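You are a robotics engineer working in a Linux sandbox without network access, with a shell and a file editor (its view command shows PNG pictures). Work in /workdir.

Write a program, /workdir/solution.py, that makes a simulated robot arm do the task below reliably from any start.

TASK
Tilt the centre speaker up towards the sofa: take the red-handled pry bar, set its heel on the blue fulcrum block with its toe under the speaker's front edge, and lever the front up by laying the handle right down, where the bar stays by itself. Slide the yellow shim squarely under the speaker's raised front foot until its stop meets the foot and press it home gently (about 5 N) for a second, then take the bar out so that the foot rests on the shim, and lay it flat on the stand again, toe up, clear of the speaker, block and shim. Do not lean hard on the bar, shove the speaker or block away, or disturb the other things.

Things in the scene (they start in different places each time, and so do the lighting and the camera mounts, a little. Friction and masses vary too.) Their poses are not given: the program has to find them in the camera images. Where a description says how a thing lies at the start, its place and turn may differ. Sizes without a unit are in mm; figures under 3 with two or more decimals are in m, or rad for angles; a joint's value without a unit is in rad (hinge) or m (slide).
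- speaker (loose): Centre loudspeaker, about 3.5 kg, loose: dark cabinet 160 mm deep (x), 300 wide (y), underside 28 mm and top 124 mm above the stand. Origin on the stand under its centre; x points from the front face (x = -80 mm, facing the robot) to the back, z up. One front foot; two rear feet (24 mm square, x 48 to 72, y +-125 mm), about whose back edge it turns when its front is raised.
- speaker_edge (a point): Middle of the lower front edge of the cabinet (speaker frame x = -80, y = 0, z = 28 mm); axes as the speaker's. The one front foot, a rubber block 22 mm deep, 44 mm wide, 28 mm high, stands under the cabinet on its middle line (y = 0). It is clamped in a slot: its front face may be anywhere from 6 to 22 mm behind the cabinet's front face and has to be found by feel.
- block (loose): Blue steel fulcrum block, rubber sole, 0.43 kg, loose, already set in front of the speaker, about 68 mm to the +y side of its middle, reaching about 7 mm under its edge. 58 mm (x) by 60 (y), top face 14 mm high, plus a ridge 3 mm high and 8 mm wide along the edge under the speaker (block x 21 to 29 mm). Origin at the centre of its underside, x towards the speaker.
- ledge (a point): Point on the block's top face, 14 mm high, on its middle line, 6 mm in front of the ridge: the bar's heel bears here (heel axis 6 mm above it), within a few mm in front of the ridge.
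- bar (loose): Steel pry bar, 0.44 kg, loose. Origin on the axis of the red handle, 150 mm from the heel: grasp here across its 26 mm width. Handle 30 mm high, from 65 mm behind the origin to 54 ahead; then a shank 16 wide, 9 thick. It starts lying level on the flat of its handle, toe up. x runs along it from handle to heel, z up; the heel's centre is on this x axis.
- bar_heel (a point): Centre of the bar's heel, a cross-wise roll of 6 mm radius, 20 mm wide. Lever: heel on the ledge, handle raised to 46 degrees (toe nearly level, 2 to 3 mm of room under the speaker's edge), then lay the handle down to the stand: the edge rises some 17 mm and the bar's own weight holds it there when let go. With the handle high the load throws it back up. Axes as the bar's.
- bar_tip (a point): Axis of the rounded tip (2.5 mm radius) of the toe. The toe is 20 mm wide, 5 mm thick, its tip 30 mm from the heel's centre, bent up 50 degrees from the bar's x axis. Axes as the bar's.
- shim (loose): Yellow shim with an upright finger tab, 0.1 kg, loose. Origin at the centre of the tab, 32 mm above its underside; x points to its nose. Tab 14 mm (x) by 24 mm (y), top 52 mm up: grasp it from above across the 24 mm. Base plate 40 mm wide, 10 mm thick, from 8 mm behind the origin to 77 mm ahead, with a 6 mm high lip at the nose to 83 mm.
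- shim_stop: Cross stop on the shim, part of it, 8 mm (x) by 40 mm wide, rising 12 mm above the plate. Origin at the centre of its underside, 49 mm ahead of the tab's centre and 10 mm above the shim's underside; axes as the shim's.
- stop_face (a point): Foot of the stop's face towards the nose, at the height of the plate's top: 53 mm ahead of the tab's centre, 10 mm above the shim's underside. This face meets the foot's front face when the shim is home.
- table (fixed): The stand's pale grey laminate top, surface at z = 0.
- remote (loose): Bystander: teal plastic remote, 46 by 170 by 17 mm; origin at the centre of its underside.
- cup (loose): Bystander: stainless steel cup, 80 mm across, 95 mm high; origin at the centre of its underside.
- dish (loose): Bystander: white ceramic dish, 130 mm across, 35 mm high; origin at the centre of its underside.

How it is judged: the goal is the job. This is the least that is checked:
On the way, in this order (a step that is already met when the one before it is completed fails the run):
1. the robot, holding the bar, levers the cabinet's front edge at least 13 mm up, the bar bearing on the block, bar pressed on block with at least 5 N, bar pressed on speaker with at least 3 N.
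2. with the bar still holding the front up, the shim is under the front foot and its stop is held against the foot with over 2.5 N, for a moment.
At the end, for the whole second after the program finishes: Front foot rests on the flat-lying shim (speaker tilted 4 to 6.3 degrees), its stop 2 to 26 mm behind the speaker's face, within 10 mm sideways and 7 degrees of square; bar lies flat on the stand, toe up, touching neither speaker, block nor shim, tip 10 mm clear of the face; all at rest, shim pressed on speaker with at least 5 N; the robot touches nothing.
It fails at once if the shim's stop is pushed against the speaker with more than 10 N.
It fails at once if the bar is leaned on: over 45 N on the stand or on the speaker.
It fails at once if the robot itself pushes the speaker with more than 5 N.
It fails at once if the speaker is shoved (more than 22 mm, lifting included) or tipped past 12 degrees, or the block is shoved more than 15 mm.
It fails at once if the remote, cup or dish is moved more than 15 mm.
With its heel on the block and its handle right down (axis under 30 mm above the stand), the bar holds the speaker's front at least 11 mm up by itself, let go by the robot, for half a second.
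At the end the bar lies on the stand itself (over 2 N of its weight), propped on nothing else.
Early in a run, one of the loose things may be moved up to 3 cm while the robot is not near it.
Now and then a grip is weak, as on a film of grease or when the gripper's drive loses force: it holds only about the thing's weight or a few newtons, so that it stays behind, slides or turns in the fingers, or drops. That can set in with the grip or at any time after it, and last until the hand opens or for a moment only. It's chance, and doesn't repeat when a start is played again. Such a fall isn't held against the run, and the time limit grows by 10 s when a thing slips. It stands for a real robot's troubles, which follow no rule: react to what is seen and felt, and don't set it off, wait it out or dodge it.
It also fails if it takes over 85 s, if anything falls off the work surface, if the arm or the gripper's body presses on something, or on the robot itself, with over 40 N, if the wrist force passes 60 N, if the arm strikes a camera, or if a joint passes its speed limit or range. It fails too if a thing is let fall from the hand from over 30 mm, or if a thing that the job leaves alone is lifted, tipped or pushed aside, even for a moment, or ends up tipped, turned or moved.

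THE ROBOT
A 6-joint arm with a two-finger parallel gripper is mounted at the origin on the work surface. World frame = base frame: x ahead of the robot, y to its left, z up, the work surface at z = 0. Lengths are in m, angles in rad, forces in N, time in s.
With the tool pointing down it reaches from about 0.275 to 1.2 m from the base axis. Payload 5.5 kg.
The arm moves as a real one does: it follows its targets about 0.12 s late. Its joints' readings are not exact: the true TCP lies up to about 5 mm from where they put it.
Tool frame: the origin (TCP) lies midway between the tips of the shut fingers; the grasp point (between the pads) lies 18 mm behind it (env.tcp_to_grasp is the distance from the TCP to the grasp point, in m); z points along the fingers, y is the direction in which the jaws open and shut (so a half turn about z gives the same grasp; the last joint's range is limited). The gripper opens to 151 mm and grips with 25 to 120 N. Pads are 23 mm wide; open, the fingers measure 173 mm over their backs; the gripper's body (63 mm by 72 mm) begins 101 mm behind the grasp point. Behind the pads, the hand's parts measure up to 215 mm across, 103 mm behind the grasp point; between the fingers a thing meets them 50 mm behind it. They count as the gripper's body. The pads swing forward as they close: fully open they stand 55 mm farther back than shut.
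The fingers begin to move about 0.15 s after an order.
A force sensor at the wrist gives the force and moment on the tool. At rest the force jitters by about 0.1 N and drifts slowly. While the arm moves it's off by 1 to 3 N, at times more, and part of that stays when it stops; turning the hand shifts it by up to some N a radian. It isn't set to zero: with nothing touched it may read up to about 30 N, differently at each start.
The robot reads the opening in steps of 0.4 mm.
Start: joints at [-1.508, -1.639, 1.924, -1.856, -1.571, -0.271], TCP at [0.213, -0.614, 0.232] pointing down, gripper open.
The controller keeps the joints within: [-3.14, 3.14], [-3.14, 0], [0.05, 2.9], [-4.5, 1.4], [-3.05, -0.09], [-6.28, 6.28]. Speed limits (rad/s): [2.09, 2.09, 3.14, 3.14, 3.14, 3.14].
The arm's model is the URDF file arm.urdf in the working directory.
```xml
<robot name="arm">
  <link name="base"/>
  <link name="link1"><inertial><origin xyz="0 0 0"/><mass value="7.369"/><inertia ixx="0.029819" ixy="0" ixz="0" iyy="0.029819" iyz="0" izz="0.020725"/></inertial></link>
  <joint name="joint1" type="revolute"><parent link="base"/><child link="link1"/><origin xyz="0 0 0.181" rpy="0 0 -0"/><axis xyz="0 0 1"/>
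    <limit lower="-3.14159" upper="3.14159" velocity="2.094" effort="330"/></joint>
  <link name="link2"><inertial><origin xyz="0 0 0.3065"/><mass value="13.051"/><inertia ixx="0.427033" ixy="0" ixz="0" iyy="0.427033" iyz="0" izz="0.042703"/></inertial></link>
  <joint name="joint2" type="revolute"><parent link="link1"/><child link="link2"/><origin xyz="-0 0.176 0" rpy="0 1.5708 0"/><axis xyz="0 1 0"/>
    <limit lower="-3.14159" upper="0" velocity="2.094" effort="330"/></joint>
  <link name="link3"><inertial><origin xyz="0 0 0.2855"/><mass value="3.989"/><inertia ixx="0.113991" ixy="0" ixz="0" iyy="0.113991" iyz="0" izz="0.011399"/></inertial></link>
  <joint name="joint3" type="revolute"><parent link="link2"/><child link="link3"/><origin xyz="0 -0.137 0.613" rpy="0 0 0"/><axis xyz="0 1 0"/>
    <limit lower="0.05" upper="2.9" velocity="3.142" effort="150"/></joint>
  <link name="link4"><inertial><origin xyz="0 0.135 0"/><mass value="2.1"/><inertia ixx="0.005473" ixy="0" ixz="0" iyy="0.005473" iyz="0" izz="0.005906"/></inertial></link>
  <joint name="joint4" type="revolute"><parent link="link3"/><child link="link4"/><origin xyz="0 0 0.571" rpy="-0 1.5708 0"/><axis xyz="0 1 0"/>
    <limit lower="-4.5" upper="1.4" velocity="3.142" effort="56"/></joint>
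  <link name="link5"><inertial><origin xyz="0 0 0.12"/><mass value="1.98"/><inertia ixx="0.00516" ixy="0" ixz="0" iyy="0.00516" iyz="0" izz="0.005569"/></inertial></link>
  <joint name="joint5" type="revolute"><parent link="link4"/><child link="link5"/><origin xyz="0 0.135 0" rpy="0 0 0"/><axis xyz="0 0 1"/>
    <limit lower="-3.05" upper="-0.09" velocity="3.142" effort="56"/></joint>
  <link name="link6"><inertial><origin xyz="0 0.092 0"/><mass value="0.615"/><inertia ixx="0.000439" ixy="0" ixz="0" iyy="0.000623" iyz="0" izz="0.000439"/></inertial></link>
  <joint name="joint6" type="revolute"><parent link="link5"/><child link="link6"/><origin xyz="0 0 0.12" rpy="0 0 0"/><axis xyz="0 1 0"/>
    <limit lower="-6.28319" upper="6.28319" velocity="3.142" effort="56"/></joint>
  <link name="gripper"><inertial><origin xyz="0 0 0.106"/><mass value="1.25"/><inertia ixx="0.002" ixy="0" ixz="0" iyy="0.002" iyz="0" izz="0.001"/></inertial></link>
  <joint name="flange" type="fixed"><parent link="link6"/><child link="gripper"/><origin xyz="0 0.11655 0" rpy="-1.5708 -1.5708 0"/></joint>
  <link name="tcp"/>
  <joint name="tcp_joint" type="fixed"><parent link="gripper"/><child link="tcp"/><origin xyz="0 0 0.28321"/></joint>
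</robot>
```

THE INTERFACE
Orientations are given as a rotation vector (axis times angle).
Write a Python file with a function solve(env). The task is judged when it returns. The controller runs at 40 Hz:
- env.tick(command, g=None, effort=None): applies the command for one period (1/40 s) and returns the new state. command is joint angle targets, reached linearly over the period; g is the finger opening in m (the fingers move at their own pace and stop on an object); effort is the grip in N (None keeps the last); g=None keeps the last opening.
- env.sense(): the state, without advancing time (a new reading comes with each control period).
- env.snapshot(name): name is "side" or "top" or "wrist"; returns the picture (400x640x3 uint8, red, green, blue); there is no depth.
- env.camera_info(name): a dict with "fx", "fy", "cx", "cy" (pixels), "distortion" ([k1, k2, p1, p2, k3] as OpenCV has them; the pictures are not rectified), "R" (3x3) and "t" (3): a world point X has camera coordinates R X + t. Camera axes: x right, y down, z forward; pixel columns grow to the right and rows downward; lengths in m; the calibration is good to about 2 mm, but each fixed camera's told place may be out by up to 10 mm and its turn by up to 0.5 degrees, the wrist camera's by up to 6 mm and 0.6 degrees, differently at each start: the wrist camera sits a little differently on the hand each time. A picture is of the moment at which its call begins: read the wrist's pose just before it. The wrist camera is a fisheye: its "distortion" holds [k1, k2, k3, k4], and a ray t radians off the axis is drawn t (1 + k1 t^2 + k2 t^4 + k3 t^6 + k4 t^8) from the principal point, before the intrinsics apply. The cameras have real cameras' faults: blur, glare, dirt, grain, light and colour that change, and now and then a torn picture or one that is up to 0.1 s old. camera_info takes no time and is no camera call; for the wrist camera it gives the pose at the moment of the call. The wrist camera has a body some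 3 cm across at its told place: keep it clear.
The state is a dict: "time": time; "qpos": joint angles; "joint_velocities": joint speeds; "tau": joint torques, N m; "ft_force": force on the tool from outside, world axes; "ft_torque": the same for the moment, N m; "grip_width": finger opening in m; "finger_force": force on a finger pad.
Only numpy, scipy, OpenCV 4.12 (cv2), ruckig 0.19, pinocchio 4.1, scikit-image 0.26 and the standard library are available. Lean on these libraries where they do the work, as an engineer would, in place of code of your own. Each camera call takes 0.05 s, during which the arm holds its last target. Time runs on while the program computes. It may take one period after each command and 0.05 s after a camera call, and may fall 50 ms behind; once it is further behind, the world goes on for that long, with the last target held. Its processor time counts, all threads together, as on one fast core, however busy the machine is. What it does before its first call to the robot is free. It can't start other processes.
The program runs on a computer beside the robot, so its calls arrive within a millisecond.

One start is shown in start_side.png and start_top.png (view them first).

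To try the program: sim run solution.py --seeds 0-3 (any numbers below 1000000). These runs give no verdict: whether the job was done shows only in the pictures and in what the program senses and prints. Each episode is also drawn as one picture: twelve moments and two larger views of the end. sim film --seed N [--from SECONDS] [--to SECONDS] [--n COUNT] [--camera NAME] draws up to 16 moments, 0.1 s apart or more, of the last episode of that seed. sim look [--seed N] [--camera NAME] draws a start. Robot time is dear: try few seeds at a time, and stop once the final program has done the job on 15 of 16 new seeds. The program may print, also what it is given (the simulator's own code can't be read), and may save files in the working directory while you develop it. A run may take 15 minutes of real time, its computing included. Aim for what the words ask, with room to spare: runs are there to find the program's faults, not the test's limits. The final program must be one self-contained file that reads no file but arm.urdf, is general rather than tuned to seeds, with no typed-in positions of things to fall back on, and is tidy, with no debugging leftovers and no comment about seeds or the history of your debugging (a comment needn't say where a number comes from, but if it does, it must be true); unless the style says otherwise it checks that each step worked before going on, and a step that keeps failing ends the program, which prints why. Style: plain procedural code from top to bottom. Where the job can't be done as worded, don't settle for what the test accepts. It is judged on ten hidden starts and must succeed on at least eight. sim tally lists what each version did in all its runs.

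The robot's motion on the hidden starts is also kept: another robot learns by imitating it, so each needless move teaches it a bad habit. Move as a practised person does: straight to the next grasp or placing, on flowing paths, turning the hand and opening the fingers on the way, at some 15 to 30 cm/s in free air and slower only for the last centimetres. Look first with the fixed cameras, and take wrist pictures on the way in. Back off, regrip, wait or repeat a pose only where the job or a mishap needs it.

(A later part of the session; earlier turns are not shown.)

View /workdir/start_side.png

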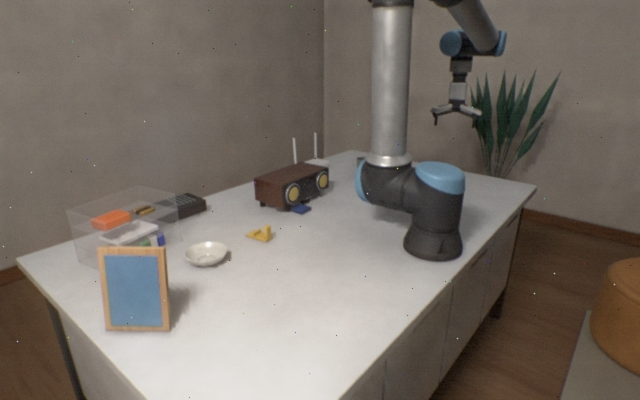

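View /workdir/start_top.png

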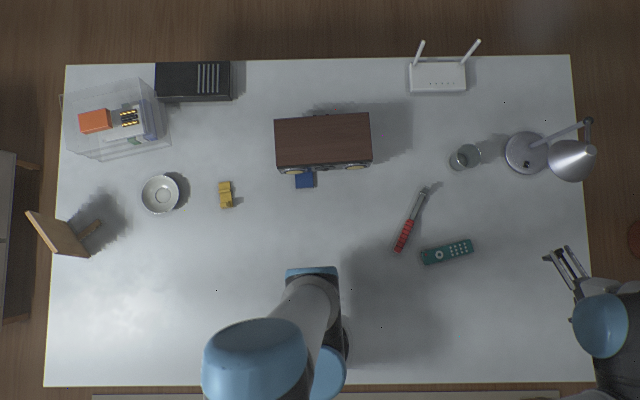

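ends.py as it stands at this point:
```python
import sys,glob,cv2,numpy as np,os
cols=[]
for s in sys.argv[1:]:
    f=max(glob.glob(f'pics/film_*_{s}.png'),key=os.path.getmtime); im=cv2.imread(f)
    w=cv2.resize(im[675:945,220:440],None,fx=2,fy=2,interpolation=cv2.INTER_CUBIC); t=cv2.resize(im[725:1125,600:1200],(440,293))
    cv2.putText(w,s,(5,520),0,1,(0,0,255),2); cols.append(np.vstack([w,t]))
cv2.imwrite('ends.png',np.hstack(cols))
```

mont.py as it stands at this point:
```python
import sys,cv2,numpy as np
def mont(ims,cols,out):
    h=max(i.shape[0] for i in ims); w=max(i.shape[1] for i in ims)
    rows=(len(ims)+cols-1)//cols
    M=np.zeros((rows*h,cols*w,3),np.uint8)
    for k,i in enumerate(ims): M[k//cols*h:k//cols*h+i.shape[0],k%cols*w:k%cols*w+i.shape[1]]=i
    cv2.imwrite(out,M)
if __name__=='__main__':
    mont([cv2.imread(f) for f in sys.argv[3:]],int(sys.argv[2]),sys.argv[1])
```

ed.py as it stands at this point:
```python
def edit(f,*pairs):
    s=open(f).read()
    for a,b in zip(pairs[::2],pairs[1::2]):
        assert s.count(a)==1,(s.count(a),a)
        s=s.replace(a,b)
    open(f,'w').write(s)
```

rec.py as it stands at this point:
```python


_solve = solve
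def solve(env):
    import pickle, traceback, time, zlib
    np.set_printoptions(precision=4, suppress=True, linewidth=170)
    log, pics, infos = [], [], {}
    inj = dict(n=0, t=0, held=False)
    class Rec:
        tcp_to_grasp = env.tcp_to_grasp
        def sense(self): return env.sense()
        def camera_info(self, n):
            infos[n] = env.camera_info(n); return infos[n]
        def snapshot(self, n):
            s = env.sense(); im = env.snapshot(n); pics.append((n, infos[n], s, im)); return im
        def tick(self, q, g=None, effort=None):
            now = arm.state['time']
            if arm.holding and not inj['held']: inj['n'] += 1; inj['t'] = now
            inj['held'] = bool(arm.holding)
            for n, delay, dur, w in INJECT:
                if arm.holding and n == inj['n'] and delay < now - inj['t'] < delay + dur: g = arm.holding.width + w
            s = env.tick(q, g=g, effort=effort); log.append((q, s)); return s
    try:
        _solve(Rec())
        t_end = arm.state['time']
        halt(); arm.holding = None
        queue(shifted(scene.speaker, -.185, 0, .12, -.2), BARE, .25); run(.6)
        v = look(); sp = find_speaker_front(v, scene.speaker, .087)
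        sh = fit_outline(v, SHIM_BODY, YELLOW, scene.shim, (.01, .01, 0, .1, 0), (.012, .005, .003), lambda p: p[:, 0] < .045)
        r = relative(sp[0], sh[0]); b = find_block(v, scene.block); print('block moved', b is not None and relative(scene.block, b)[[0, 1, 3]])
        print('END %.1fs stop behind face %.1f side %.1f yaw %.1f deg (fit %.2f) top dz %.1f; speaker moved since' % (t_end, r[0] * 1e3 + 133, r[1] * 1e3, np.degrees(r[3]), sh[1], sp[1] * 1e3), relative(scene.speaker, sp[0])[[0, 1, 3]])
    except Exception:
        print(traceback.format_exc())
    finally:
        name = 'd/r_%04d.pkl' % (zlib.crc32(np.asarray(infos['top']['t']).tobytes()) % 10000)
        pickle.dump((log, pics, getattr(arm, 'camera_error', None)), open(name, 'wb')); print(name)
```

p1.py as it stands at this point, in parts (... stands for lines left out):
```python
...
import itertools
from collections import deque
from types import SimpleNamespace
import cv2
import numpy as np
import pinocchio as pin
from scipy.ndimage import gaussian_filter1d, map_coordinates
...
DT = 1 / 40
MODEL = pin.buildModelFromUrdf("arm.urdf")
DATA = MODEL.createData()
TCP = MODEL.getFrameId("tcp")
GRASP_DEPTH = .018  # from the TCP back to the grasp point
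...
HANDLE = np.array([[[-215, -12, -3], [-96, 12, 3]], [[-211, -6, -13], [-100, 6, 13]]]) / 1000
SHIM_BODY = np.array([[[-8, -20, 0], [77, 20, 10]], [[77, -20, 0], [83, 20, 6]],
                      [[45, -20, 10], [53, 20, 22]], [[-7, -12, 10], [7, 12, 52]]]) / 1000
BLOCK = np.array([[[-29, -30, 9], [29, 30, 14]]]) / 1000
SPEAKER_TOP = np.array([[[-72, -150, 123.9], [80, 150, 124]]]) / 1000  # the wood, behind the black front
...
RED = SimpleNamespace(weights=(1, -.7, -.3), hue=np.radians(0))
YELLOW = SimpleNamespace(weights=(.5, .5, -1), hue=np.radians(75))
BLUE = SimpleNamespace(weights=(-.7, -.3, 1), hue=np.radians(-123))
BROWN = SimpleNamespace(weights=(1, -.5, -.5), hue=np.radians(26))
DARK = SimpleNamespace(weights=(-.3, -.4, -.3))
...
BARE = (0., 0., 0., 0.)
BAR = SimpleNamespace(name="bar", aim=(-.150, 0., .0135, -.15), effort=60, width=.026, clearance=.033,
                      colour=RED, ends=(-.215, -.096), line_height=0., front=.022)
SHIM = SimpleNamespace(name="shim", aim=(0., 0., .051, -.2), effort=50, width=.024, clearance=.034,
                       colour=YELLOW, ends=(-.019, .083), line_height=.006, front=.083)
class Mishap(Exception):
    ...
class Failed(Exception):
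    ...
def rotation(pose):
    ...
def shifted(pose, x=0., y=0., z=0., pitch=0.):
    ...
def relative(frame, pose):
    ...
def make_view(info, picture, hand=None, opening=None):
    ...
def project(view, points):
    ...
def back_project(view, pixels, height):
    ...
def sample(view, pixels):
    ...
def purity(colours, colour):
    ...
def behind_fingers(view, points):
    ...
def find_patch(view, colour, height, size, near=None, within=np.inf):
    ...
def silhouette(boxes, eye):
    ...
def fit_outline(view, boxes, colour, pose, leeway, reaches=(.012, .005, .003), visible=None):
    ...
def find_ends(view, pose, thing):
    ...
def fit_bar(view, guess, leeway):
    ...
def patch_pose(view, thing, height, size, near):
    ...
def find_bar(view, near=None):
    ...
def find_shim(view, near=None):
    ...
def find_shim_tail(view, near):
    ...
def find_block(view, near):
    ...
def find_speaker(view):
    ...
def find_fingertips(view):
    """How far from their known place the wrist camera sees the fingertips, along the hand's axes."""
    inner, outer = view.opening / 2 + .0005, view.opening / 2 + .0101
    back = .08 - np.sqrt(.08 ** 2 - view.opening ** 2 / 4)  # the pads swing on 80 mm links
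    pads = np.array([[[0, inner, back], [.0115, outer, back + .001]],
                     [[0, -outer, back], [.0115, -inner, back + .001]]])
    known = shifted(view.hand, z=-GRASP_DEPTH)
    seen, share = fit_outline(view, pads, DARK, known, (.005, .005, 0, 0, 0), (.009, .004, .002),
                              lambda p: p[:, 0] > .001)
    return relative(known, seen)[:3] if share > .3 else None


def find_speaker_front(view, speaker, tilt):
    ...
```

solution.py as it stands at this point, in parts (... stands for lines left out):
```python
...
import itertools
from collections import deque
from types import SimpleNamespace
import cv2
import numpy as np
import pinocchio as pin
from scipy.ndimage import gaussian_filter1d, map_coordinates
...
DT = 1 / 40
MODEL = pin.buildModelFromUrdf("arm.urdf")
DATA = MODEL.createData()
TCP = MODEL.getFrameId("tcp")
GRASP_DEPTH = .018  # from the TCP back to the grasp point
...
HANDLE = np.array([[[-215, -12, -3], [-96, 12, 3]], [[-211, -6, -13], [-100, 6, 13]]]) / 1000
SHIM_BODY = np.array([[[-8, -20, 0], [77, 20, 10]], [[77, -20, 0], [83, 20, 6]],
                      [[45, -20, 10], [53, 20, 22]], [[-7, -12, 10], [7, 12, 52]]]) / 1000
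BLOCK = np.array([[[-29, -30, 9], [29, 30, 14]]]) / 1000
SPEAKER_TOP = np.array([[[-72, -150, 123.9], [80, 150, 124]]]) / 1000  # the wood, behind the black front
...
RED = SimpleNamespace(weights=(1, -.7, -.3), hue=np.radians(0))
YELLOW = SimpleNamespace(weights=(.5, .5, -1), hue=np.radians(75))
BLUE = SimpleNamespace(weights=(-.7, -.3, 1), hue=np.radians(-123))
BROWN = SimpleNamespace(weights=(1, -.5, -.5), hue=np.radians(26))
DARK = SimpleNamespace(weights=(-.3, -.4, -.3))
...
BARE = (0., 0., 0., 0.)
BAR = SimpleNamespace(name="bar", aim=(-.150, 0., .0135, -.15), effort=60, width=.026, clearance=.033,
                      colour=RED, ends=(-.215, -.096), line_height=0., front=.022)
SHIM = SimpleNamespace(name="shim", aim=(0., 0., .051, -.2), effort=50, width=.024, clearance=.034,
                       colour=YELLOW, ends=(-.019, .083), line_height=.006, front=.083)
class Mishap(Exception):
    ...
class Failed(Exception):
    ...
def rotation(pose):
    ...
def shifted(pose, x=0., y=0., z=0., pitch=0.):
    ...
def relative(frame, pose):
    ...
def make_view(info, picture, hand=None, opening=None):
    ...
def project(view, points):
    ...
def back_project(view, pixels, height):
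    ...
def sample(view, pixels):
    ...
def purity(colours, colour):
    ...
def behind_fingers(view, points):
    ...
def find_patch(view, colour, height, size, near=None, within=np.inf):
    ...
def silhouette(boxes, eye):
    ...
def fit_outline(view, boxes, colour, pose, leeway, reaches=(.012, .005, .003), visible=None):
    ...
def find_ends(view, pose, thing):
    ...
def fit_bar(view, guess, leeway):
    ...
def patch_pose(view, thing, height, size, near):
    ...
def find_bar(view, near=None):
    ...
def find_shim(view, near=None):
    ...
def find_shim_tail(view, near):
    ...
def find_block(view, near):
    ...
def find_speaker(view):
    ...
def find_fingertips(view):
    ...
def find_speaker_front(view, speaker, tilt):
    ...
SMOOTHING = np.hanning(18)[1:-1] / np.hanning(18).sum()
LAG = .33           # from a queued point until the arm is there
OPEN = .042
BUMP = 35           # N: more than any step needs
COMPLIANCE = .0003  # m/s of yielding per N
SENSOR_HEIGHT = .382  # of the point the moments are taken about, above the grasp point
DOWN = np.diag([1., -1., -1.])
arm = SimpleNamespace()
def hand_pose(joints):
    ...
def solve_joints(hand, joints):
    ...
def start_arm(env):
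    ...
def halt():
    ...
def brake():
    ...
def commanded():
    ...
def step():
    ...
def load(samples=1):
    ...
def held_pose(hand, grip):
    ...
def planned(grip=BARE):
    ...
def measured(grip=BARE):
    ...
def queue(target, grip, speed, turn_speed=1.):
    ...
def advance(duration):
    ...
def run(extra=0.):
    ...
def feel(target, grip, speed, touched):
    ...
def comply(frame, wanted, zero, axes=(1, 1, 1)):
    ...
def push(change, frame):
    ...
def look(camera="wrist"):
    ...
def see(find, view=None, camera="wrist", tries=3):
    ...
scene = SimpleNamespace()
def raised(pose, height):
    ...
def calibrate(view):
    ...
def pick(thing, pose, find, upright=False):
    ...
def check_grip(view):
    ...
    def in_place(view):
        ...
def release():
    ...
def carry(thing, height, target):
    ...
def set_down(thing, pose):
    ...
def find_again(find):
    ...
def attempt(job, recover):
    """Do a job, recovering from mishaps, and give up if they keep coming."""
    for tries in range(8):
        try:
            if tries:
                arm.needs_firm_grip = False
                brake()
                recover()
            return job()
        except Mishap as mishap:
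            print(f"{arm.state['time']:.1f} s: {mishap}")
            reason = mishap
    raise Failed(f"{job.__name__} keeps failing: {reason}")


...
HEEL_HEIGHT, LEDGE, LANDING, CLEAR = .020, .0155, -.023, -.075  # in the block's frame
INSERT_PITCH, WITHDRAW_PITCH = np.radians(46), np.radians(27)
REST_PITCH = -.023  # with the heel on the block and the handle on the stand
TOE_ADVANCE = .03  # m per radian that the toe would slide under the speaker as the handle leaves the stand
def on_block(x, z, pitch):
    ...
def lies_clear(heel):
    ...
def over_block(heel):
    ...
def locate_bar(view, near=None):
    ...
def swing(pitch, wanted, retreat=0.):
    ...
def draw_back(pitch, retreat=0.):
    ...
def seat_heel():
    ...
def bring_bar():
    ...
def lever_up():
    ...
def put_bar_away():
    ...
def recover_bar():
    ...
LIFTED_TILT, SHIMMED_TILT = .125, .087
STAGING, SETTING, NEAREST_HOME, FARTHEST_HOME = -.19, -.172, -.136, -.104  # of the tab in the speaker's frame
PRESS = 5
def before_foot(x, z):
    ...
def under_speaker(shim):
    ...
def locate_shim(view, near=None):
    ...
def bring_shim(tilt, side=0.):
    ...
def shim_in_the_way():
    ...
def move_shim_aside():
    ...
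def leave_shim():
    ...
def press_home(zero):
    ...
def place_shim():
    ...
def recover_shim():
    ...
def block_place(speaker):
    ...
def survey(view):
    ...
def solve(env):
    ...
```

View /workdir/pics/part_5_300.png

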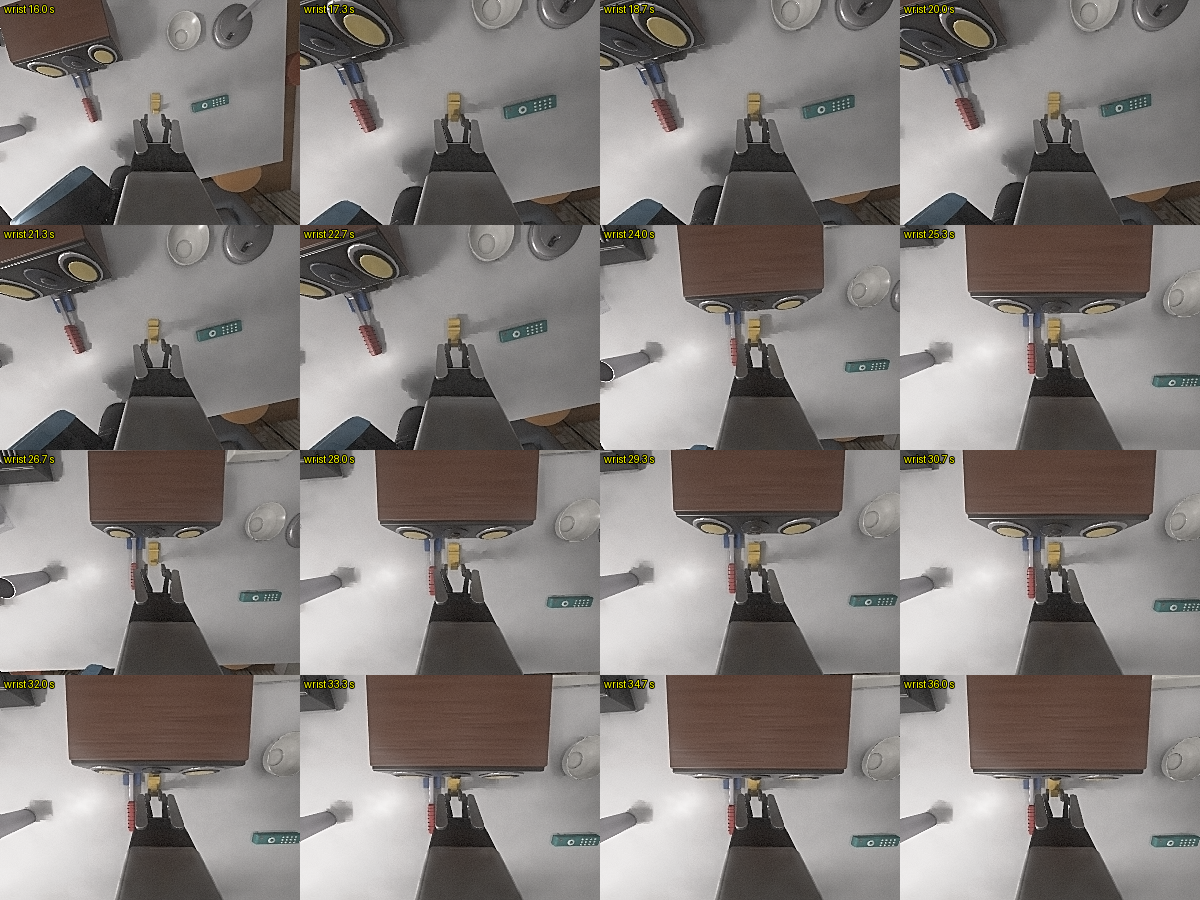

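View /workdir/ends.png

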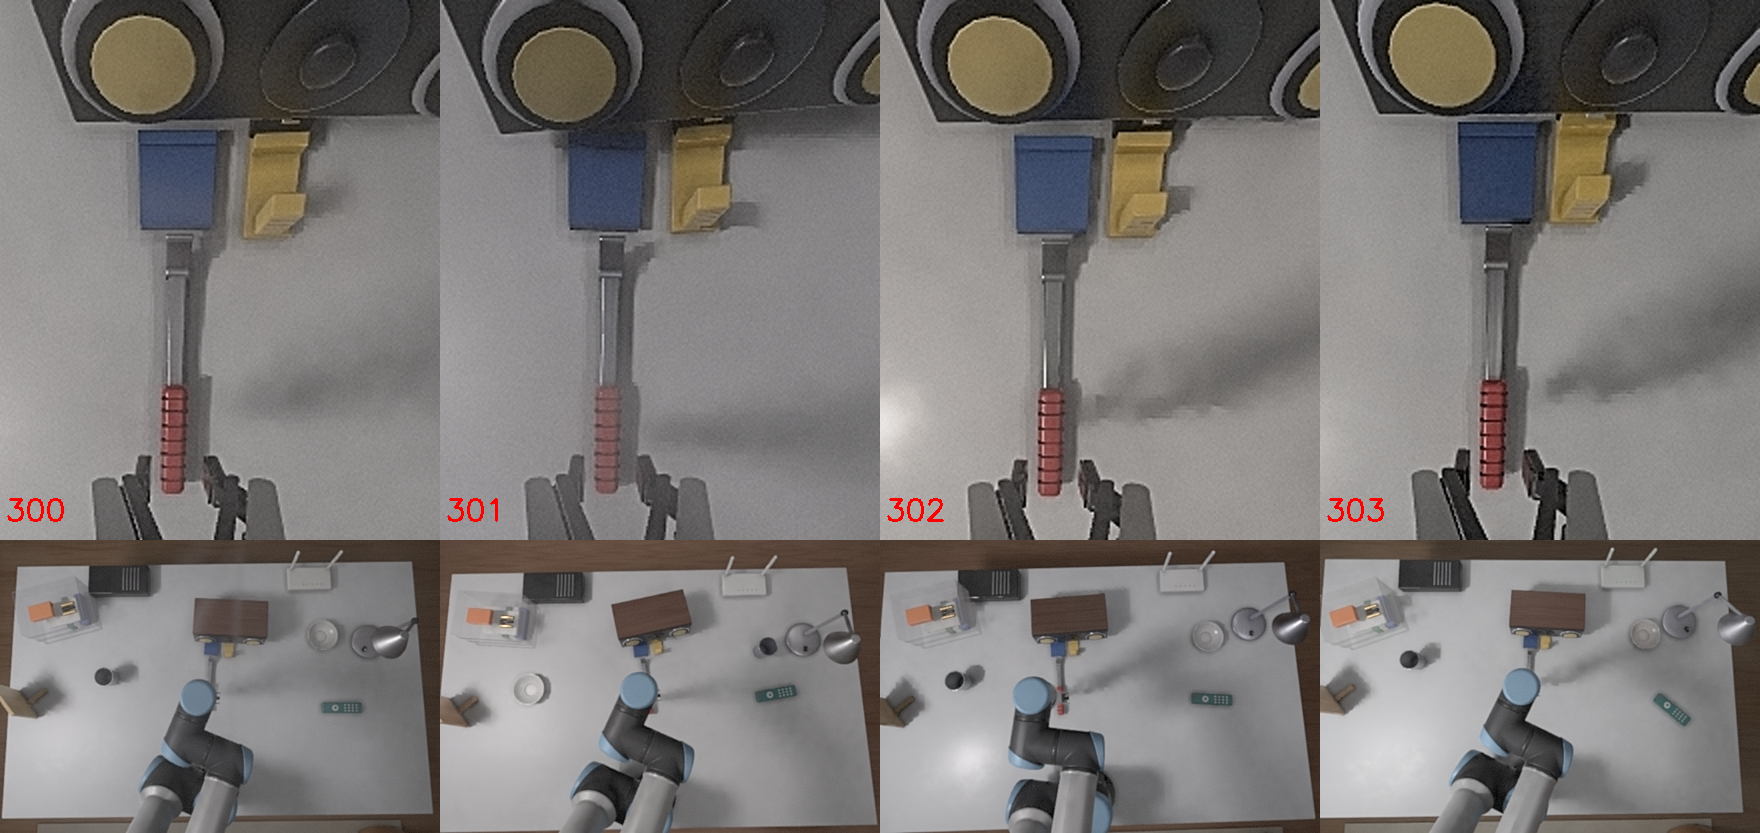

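```bash
cd /workdir && sim run solution.py --seeds 304-307 | grep -v drawn; python3 ends.py 304 305 306 307; sim tally | tail -2
```

View /workdir/ends.png

```text
seed 304: ran (41.1 s)
  peaks (forces smoothed over 0.04 s; joint_speed as a share of its limit): {'wrist_N': 16.83, 'joint_speed': 0.49}
  printed:
    Done: the speaker rests on the shim and the bar lies on the stand.
seed 305: ran (35.3 s)
  peaks (forces smoothed over 0.04 s; joint_speed as a share of its limit): {'wrist_N': 16.74, 'joint_speed': 0.38}
  printed:
    Done: the speaker rests on the shim and the bar lies on the stand.
seed 306: ran (34.4 s)
  peaks (forces smoothed over 0.04 s; joint_speed as a share of its limit): {'wrist_N': 17.29, 'joint_speed': 0.41}
  printed:
    Done: the speaker rests on the shim and the bar lies on the stand.
seed 307: ran (79.45 s)
  peaks (forces smoothed over 0.04 s; joint_speed as a share of its limit): {'wrist_N': 14.99, 'joint_speed': 0.31}
  printed:
    8.3 s: the heel did not meet the block
    18.3 s: the heel did not meet the block
    28.3 s: the heel did not meet the block
    38.3 s: the heel did not meet the block
    48.3 s: the heel did not meet the block
    58.2 s: the heel did not meet the block
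    68.2 s: the heel did not meet the block
    78.2 s: the heel did not meet the block
    Stopped: lever_up keeps failing: the heel did not meet the block.
4 run
version 18, dev.py: 1 runs, on seeds 201; peak wrist force 29 N, highest fall 9 mm, largest shift of a thing to be left alone 12 mm
version 19, solution.py as it stands: 8 runs, on seeds 300-307; peak wrist force 22 N, highest fall 0 mm, largest shift of a thing to be left alone 12 mm
```

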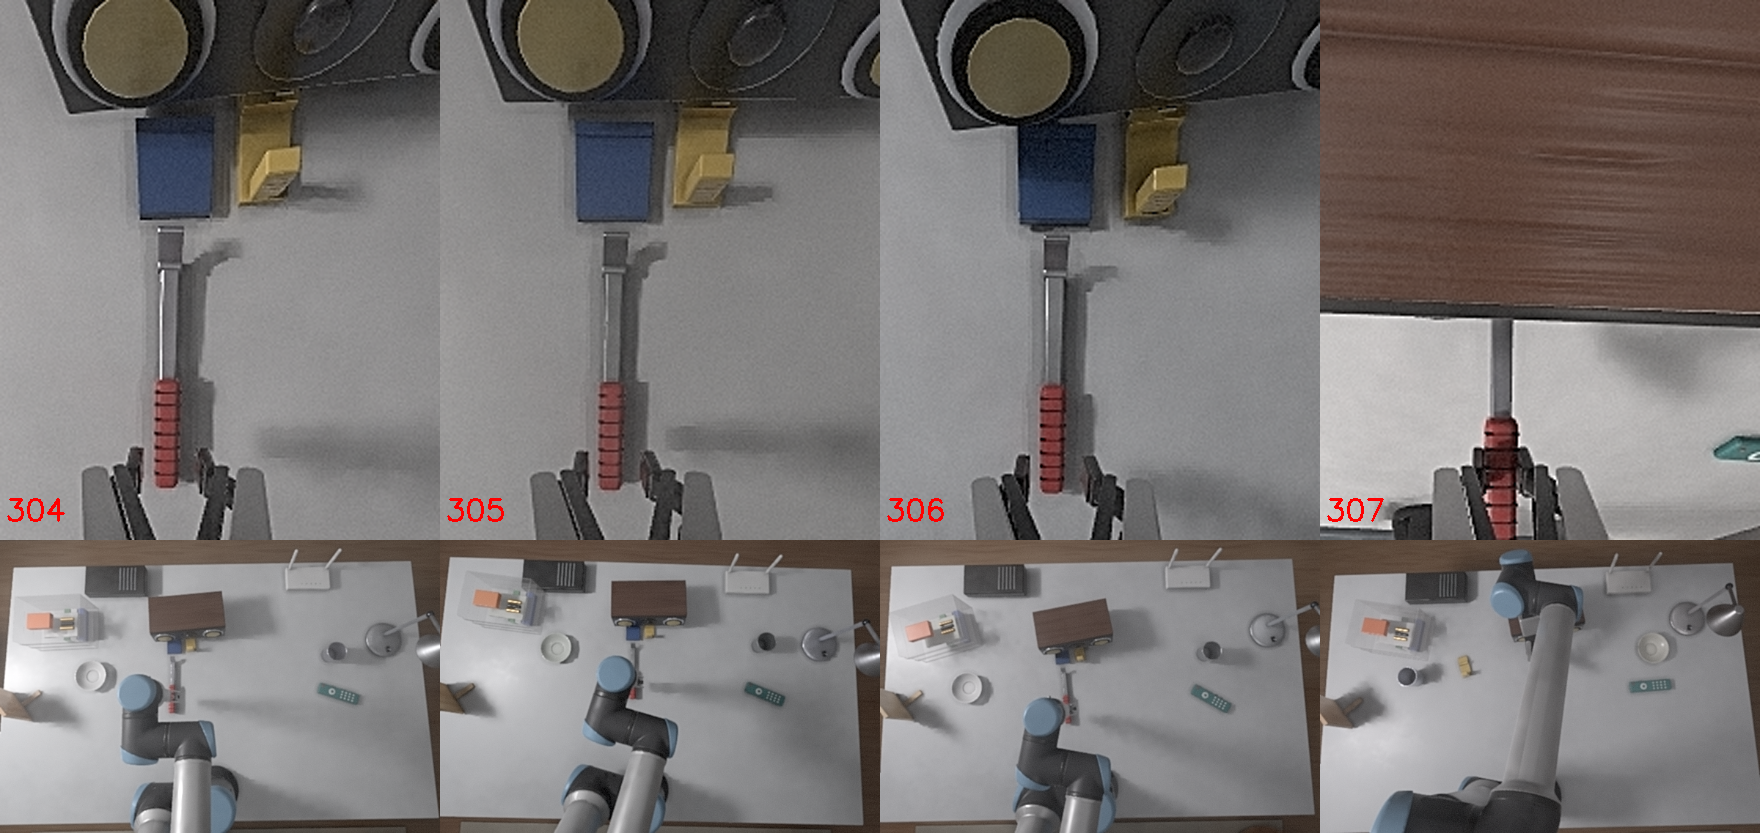

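```bash
cd /workdir && (cat p1.py p2.py | sed 's/in range(8):\n        try/XX/; s/for tries in range(8)/for tries in range(1)/'; echo "INJECT=[]"; sed 's/^        halt(); arm.holding = None/        raise RuntimeError/' rec.py) > dev.py; sim run dev.py --seeds 307 | grep -v drawn | cut -c1-160; sim film --seed 307 --from 6 --to 8.3 --n 8 --camera side
```

```text
seed 307: ran (9.62 s)
  peaks (forces smoothed over 0.04 s; joint_speed as a share of its limit): {'wrist_N': 7.05, 'joint_speed': 0.31}
  printed:
      3.45 held [-2.5  0.5]
      3.45 bar [ 0.5372 -0.2918  0.015   0.2144  0.    ] cam [-0.0115 -0.0071  0.0017]
      4.03 ends [0. 0.]
      5.28 ends [0.  0.5]
      5.28 block [0.6394 0.003  0.     0.2052 0.    ] [ 0.0176 -0.0132  0.      0.0474  0.    ]
      6.67 ends [1. 1.]
    8.3 s: the heel did not meet the block
    Stopped: lever_up keeps failing: the heel did not meet the block.
    Traceback (most recent call last):
      File "/workdir/dev.py", line 968, in solve
        raise RuntimeError
    RuntimeError
    
    d/r_0494.pkl
1 run
picture: /workdir/pics/part_6_307.png
```

```bash
cd /workdir && cat > t22.py <<'EOF'
import sys,pickle,numpy as np,cv2,glob
import dev as S
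from mont import mont
np.set_printoptions(precision=1,suppress=True,linewidth=200)
ims=[]
for name in sys.argv[1:]:
  log,pics,ce=pickle.load(open(f'd/r_{name}.pkl','rb'))
  for n,c,s,im in pics[1:3]:
    view=S.make_view(c,im,S.hand_pose(s['qpos']),s['grip_width'])
    inner, outer = view.opening / 2 + .0005, view.opening / 2 + .0101
    back = .08 - np.sqrt(.08 ** 2 - view.opening ** 2 / 4)
    pads = np.array([[[0, inner, back], [.0115, outer, back + .001]],[[0, -outer, back], [.0115, -inner, back + .001]]])
    known = S.shifted(view.hand, z=-S.GRASP_DEPTH)
    seen, share = S.fit_outline(view, pads, S.DARK, known, (.005, .005, 0, 0, 0), (.009, .004, .002), lambda p: p[:, 0] > .001)
    print(name,S.relative(known,seen)[:2]*1e3,share)
    x0,y0=260,170;k=6
    i=cv2.resize(np.clip(im/view.white*190,0,255).astype(np.uint8)[y0:y0+90,x0:x0+130,::-1],None,fx=k,fy=k,interpolation=cv2.INTER_CUBIC)
    for pose,col in((known,(0,255,0)),(seen,(0,255,255))):
        R=S.rotation(pose);p,_=S.silhouette(pads,R.T@(view.eye-pose[:3]))
        for u in S.project(view,p[p[:,0]>.001]@R.T+pose[:3]): cv2.circle(i,tuple(((u-[x0,y0]+.5)*k).astype(int)),2,col,-1)
    ims.append(i)
mont(ims,2,'w.png')
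EOF
python3 t22.py 0494 2873 4400
```

View /workdir/w.png

```text
0494 [-11.5  -7.1] 0.5333333333333333
0494 [-11.   -3.7] 0.4666666666666667
2873 [1.3 1.3] 0.43333333333333335
2873 [1.3 1. ] 0.5
4400 [-0.4 -0.4] 0.7333333333333333
4400 [0.2 0.8] 0.7333333333333333
```

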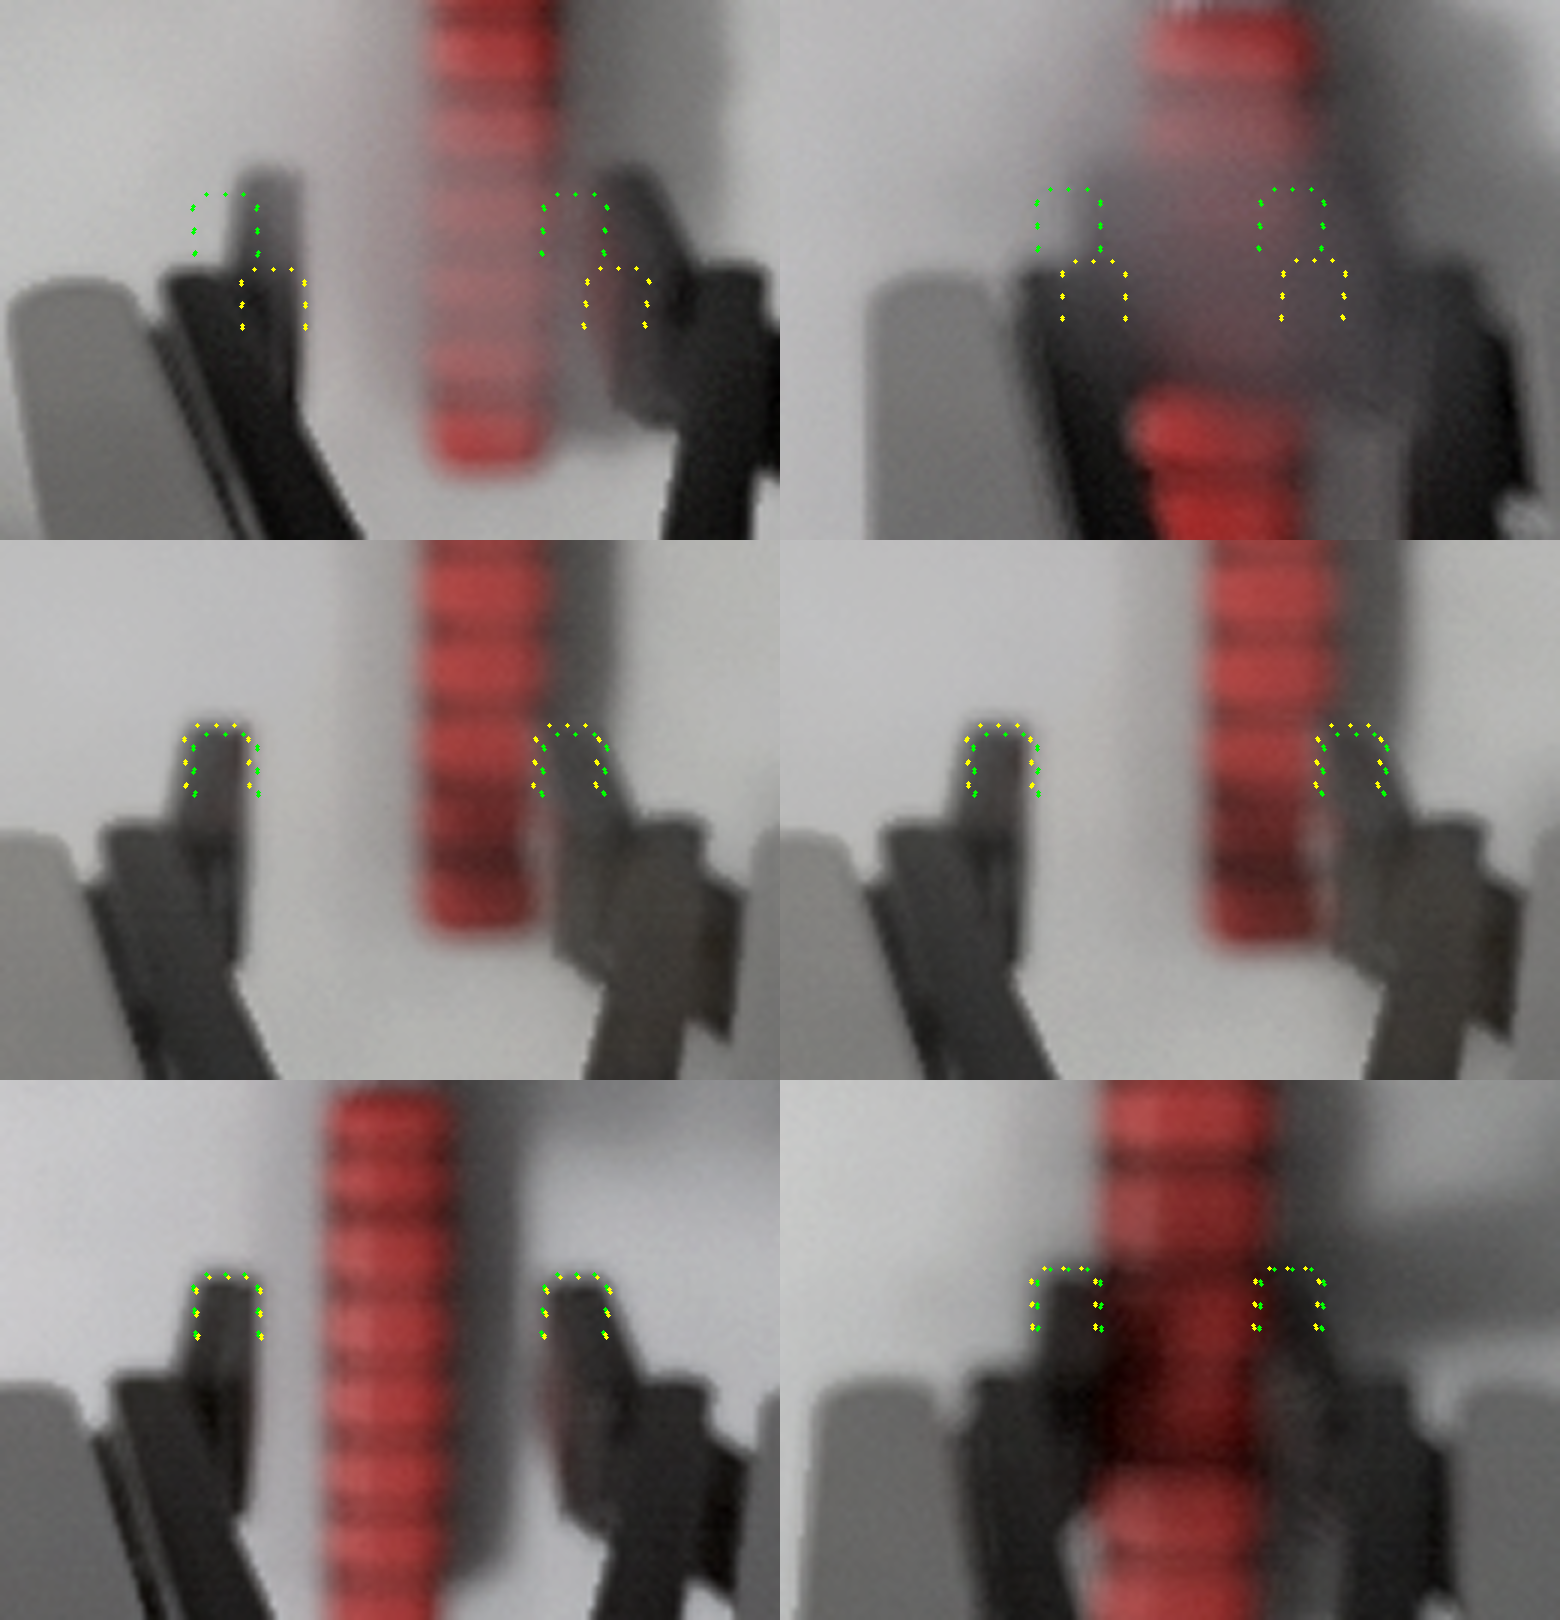

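```bash
cd /workdir && cat > e100.py <<'EOF'
from ed import edit
edit('p1.py',
"""    seen, share = fit_outline(view, pads, DARK, known, (.005, .005, 0, 0, 0), (.009, .004, .002),
                              lambda p: p[:, 0] > .001)
""", """    turn = rotation(known)
    points, normals = silhouette(pads, turn.T @ (view.eye - known[:3]))
    points, normals = points[points[:, 0] > .001], normals[points[:, 0] > .001]
    shifts = np.array([(x, y, 0) for x in range(-9, 10) for y in range(-9, 10) if np.hypot(x, y) < 10]) / 1000
    outside, inside = (sample(view, project(view, (points + gap * normals + shifts[:, None]) @ turn.T + known[:3]))
                       for gap in (.002, -.002))
    contrast = np.tanh((inside - outside) @ DARK.weights / .1).mean(1)
    seen, share = fit_outline(view, pads, DARK, shifted(known, *shifts[contrast.argmax()]), (.002, .002, 0, 0, 0),
                              (.002, .002), lambda p: p[:, 0] > .001)
""")
EOF
python3 e100.py; (cat p1.py p2.py; echo "INJECT=[]"; cat rec.py) > dev.py
cat > t23.py <<'EOF'
import sys,pickle,numpy as np,cv2,glob,time
import dev as S
np.set_printoptions(precision=1,suppress=True,linewidth=200)
rng=np.random.default_rng(0); bad=tot=0
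for f in sorted(glob.glob('d/r_*.pkl')):
  log,pics,ce=pickle.load(open(f,'rb'))
  out=[];res=[]
  for n,c,s,im in pics:
    if n!='wrist' or s['grip_width']<.04: continue
    view=S.make_view(c,im,S.hand_pose(s['qpos']),s['grip_width'])
    t=time.process_time(); e=S.find_fingertips(view); t=time.process_time()-t
    out.append(str(None if e is None else e[:2]*1e3))
    if e is None: continue
    eye=view.eye.copy()
    for a in np.arange(0,6.28,.785):
        want=.008*np.array([np.cos(a),np.sin(a),0])
        view.eye=eye+S.rotation(view.hand)@(want-e)
        g=S.find_fingertips(view); tot+=1
        if g is None or np.abs(g-want)[:2].max()>.0015: bad+=1; print('   bad',f,s['time'],want*1e3,None if g is None else g*1e3)
  print(f[4:8],None if ce is None else ce[:2]*1e3,'::',' '.join(out[:8]),'%.0f ms'%(t*1e3))
print(bad,tot)
EOF
python3 t23.py
```

```text
0374 [-1.3  0.6] :: [-1.2  0.6] [-1.5  0.7] [-1.7  1.1] [-1.3  0.1] [-1.5  1. ] [-1.4  1.2] [-1.4  0.3] 24 ms
0494 [-11.5  -7.1] :: [ 4.1 -7.2] 29 ms
   bad d/r_2373.pkl 14.125 [-5.7  5.7  0. ] None
   bad d/r_2373.pkl 14.125 [-5.7 -5.6  0. ] None
2373 [-2.1 -2.4] :: [-2.1 -2.5] [-1.9 -2.6] [-2.1 -2.2] [-2.2 -1.8] [-1.9 -2.5] [-2.1 -1.9] [-1.9 -2.5] [-2.2 -2. ] 23 ms
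2873 [1.7 1.4] :: [1.3 1.2] [1.5 0.9] [1.6 1.3] [1.7 1.1] [1.8 1.3] [1.5 1.2] [2.  1.1] [1.6 0.9] 14 ms
3896 [-3.4  3.4] :: [-3.2  3.4] [-3.2  3.5] [-3.2  3.5] [-4.4  3.5] [-3.1  3.4] [-3.6  3.5] [-3.2  3.4] 15 ms
4114 [-3.8 -0.2] :: [-4.  -0.1] [-4.1 -0.1] [-4.4 -0.7] [-3.9 -0.8] [-4.1  0.3] [-4.2 -0.5] [-4.1 -0.5] 13 ms
4400 [-0.4 -0.4] :: [-0.4 -0.4] [-0.5 -0.4] [-0.2 -0.3] [-0.4 -0.4] [-0.3 -0.3] [-0.4 -0.2] [-0.5 -0.4] [-0.3 -0.2] 11 ms
4931 [5.4 2.3] :: [5.8 2.4] [6.  2.3] [5.7 1.9] [5.8 2.1] [5.9 2.2] [5.8 2.3] [6.1 2.3] [6.  2.3] 22 ms
5100 [-0.9  0.8] :: [-0.9  0.8] [-0.9  0.6] [-0.6  1. ] [-0.8  0.6] [-0.8  0.5] [-0.8  0.6] 12 ms
5415 [-4.2  1.2] :: [-4.5  1.2] [-4.6  1.4] [-4.2  1.6] [-4.4  1.2] [-4.3  1.3] [-4.3  1.4] [-4.4  1.4] [-4.5  1.4] 12 ms
5849 [-4.7 -2.4] :: [-4.7 -2.6] [-4.9 -2.4] [-4.8 -2.1] [-4.7 -2.2] [-4.8 -2.4] [-4.7 -2.3] 12 ms
6933 [-1.  -0.3] :: [-0.9 -0.4] [-1.   0.3] [-0.7 -0.3] [-1.  -0.3] [-0.9 -0.1] [-0.9 -1.4] 11 ms
6954 [ 3.3 -1.4] :: [ 3.5 -1.5] [ 3.5 -1.6] [ 3.9 -1.2] [ 3.6 -1.1] [ 3.6 -1.3] [ 3.8 -1.4] 13 ms
8272 [ 1.8 -0.6] :: [ 1.9 -0.6] [ 1.5 -0.6] [ 2.  -0.5] [ 2.  -0.8] [ 1.9 -0.9] [ 2.1 -0.8] 13 ms
8699 [-1.4 -1.4] :: [-1.4 -1.4] [-1.4 -1.6] [-1.3 -1.6] [-1.  -1.5] [-1.1 -1.5] [-1.1 -1.2] [-1.3 -1.3] [-1.6 -1.4] 18 ms
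8751 [ 0.2 -1.5] :: [ 0.2 -1.5] [ 0.1 -1.8] [-0.3 -1.3] [-0.1 -1.7] [ 0.  -1.6] [ 0.1 -1.6] [ 0.3 -1.5] 13 ms
9155 [-0.1 -3.9] :: [-0.1 -3.8] [ 0.2 -3.5] [ 0.2 -3.4] [ 0.1 -3.4] [-0.  -3.7] [-0. -3.] [-0.1 -3.2] [-0.7 -3. ] 12 ms
9572 [ 4.7 -2.2] :: [ 4.7 -2.3] [ 4.7 -2.7] [ 4.9 -2.5] [ 4.8 -2.4] [ 4.9 -2.3] [ 4.5 -2.5] 13 ms
9577 [-2.4  0.5] :: [-2.5  0.4] [-2.8  0.2] [-2.3  0.6] [-2.7  0.5] [-2.4  0.5] [-2.8  0.1] [-2.8  0.1] [-2.4  0.1] 12 ms
9975 [-3.8  0.3] :: [-4.1  0.3] [-4.2  0. ] [-3.9 -0.3] [-4.  0.] [-4.  0.] [-4.  -0.4] 14 ms
2 1160
```

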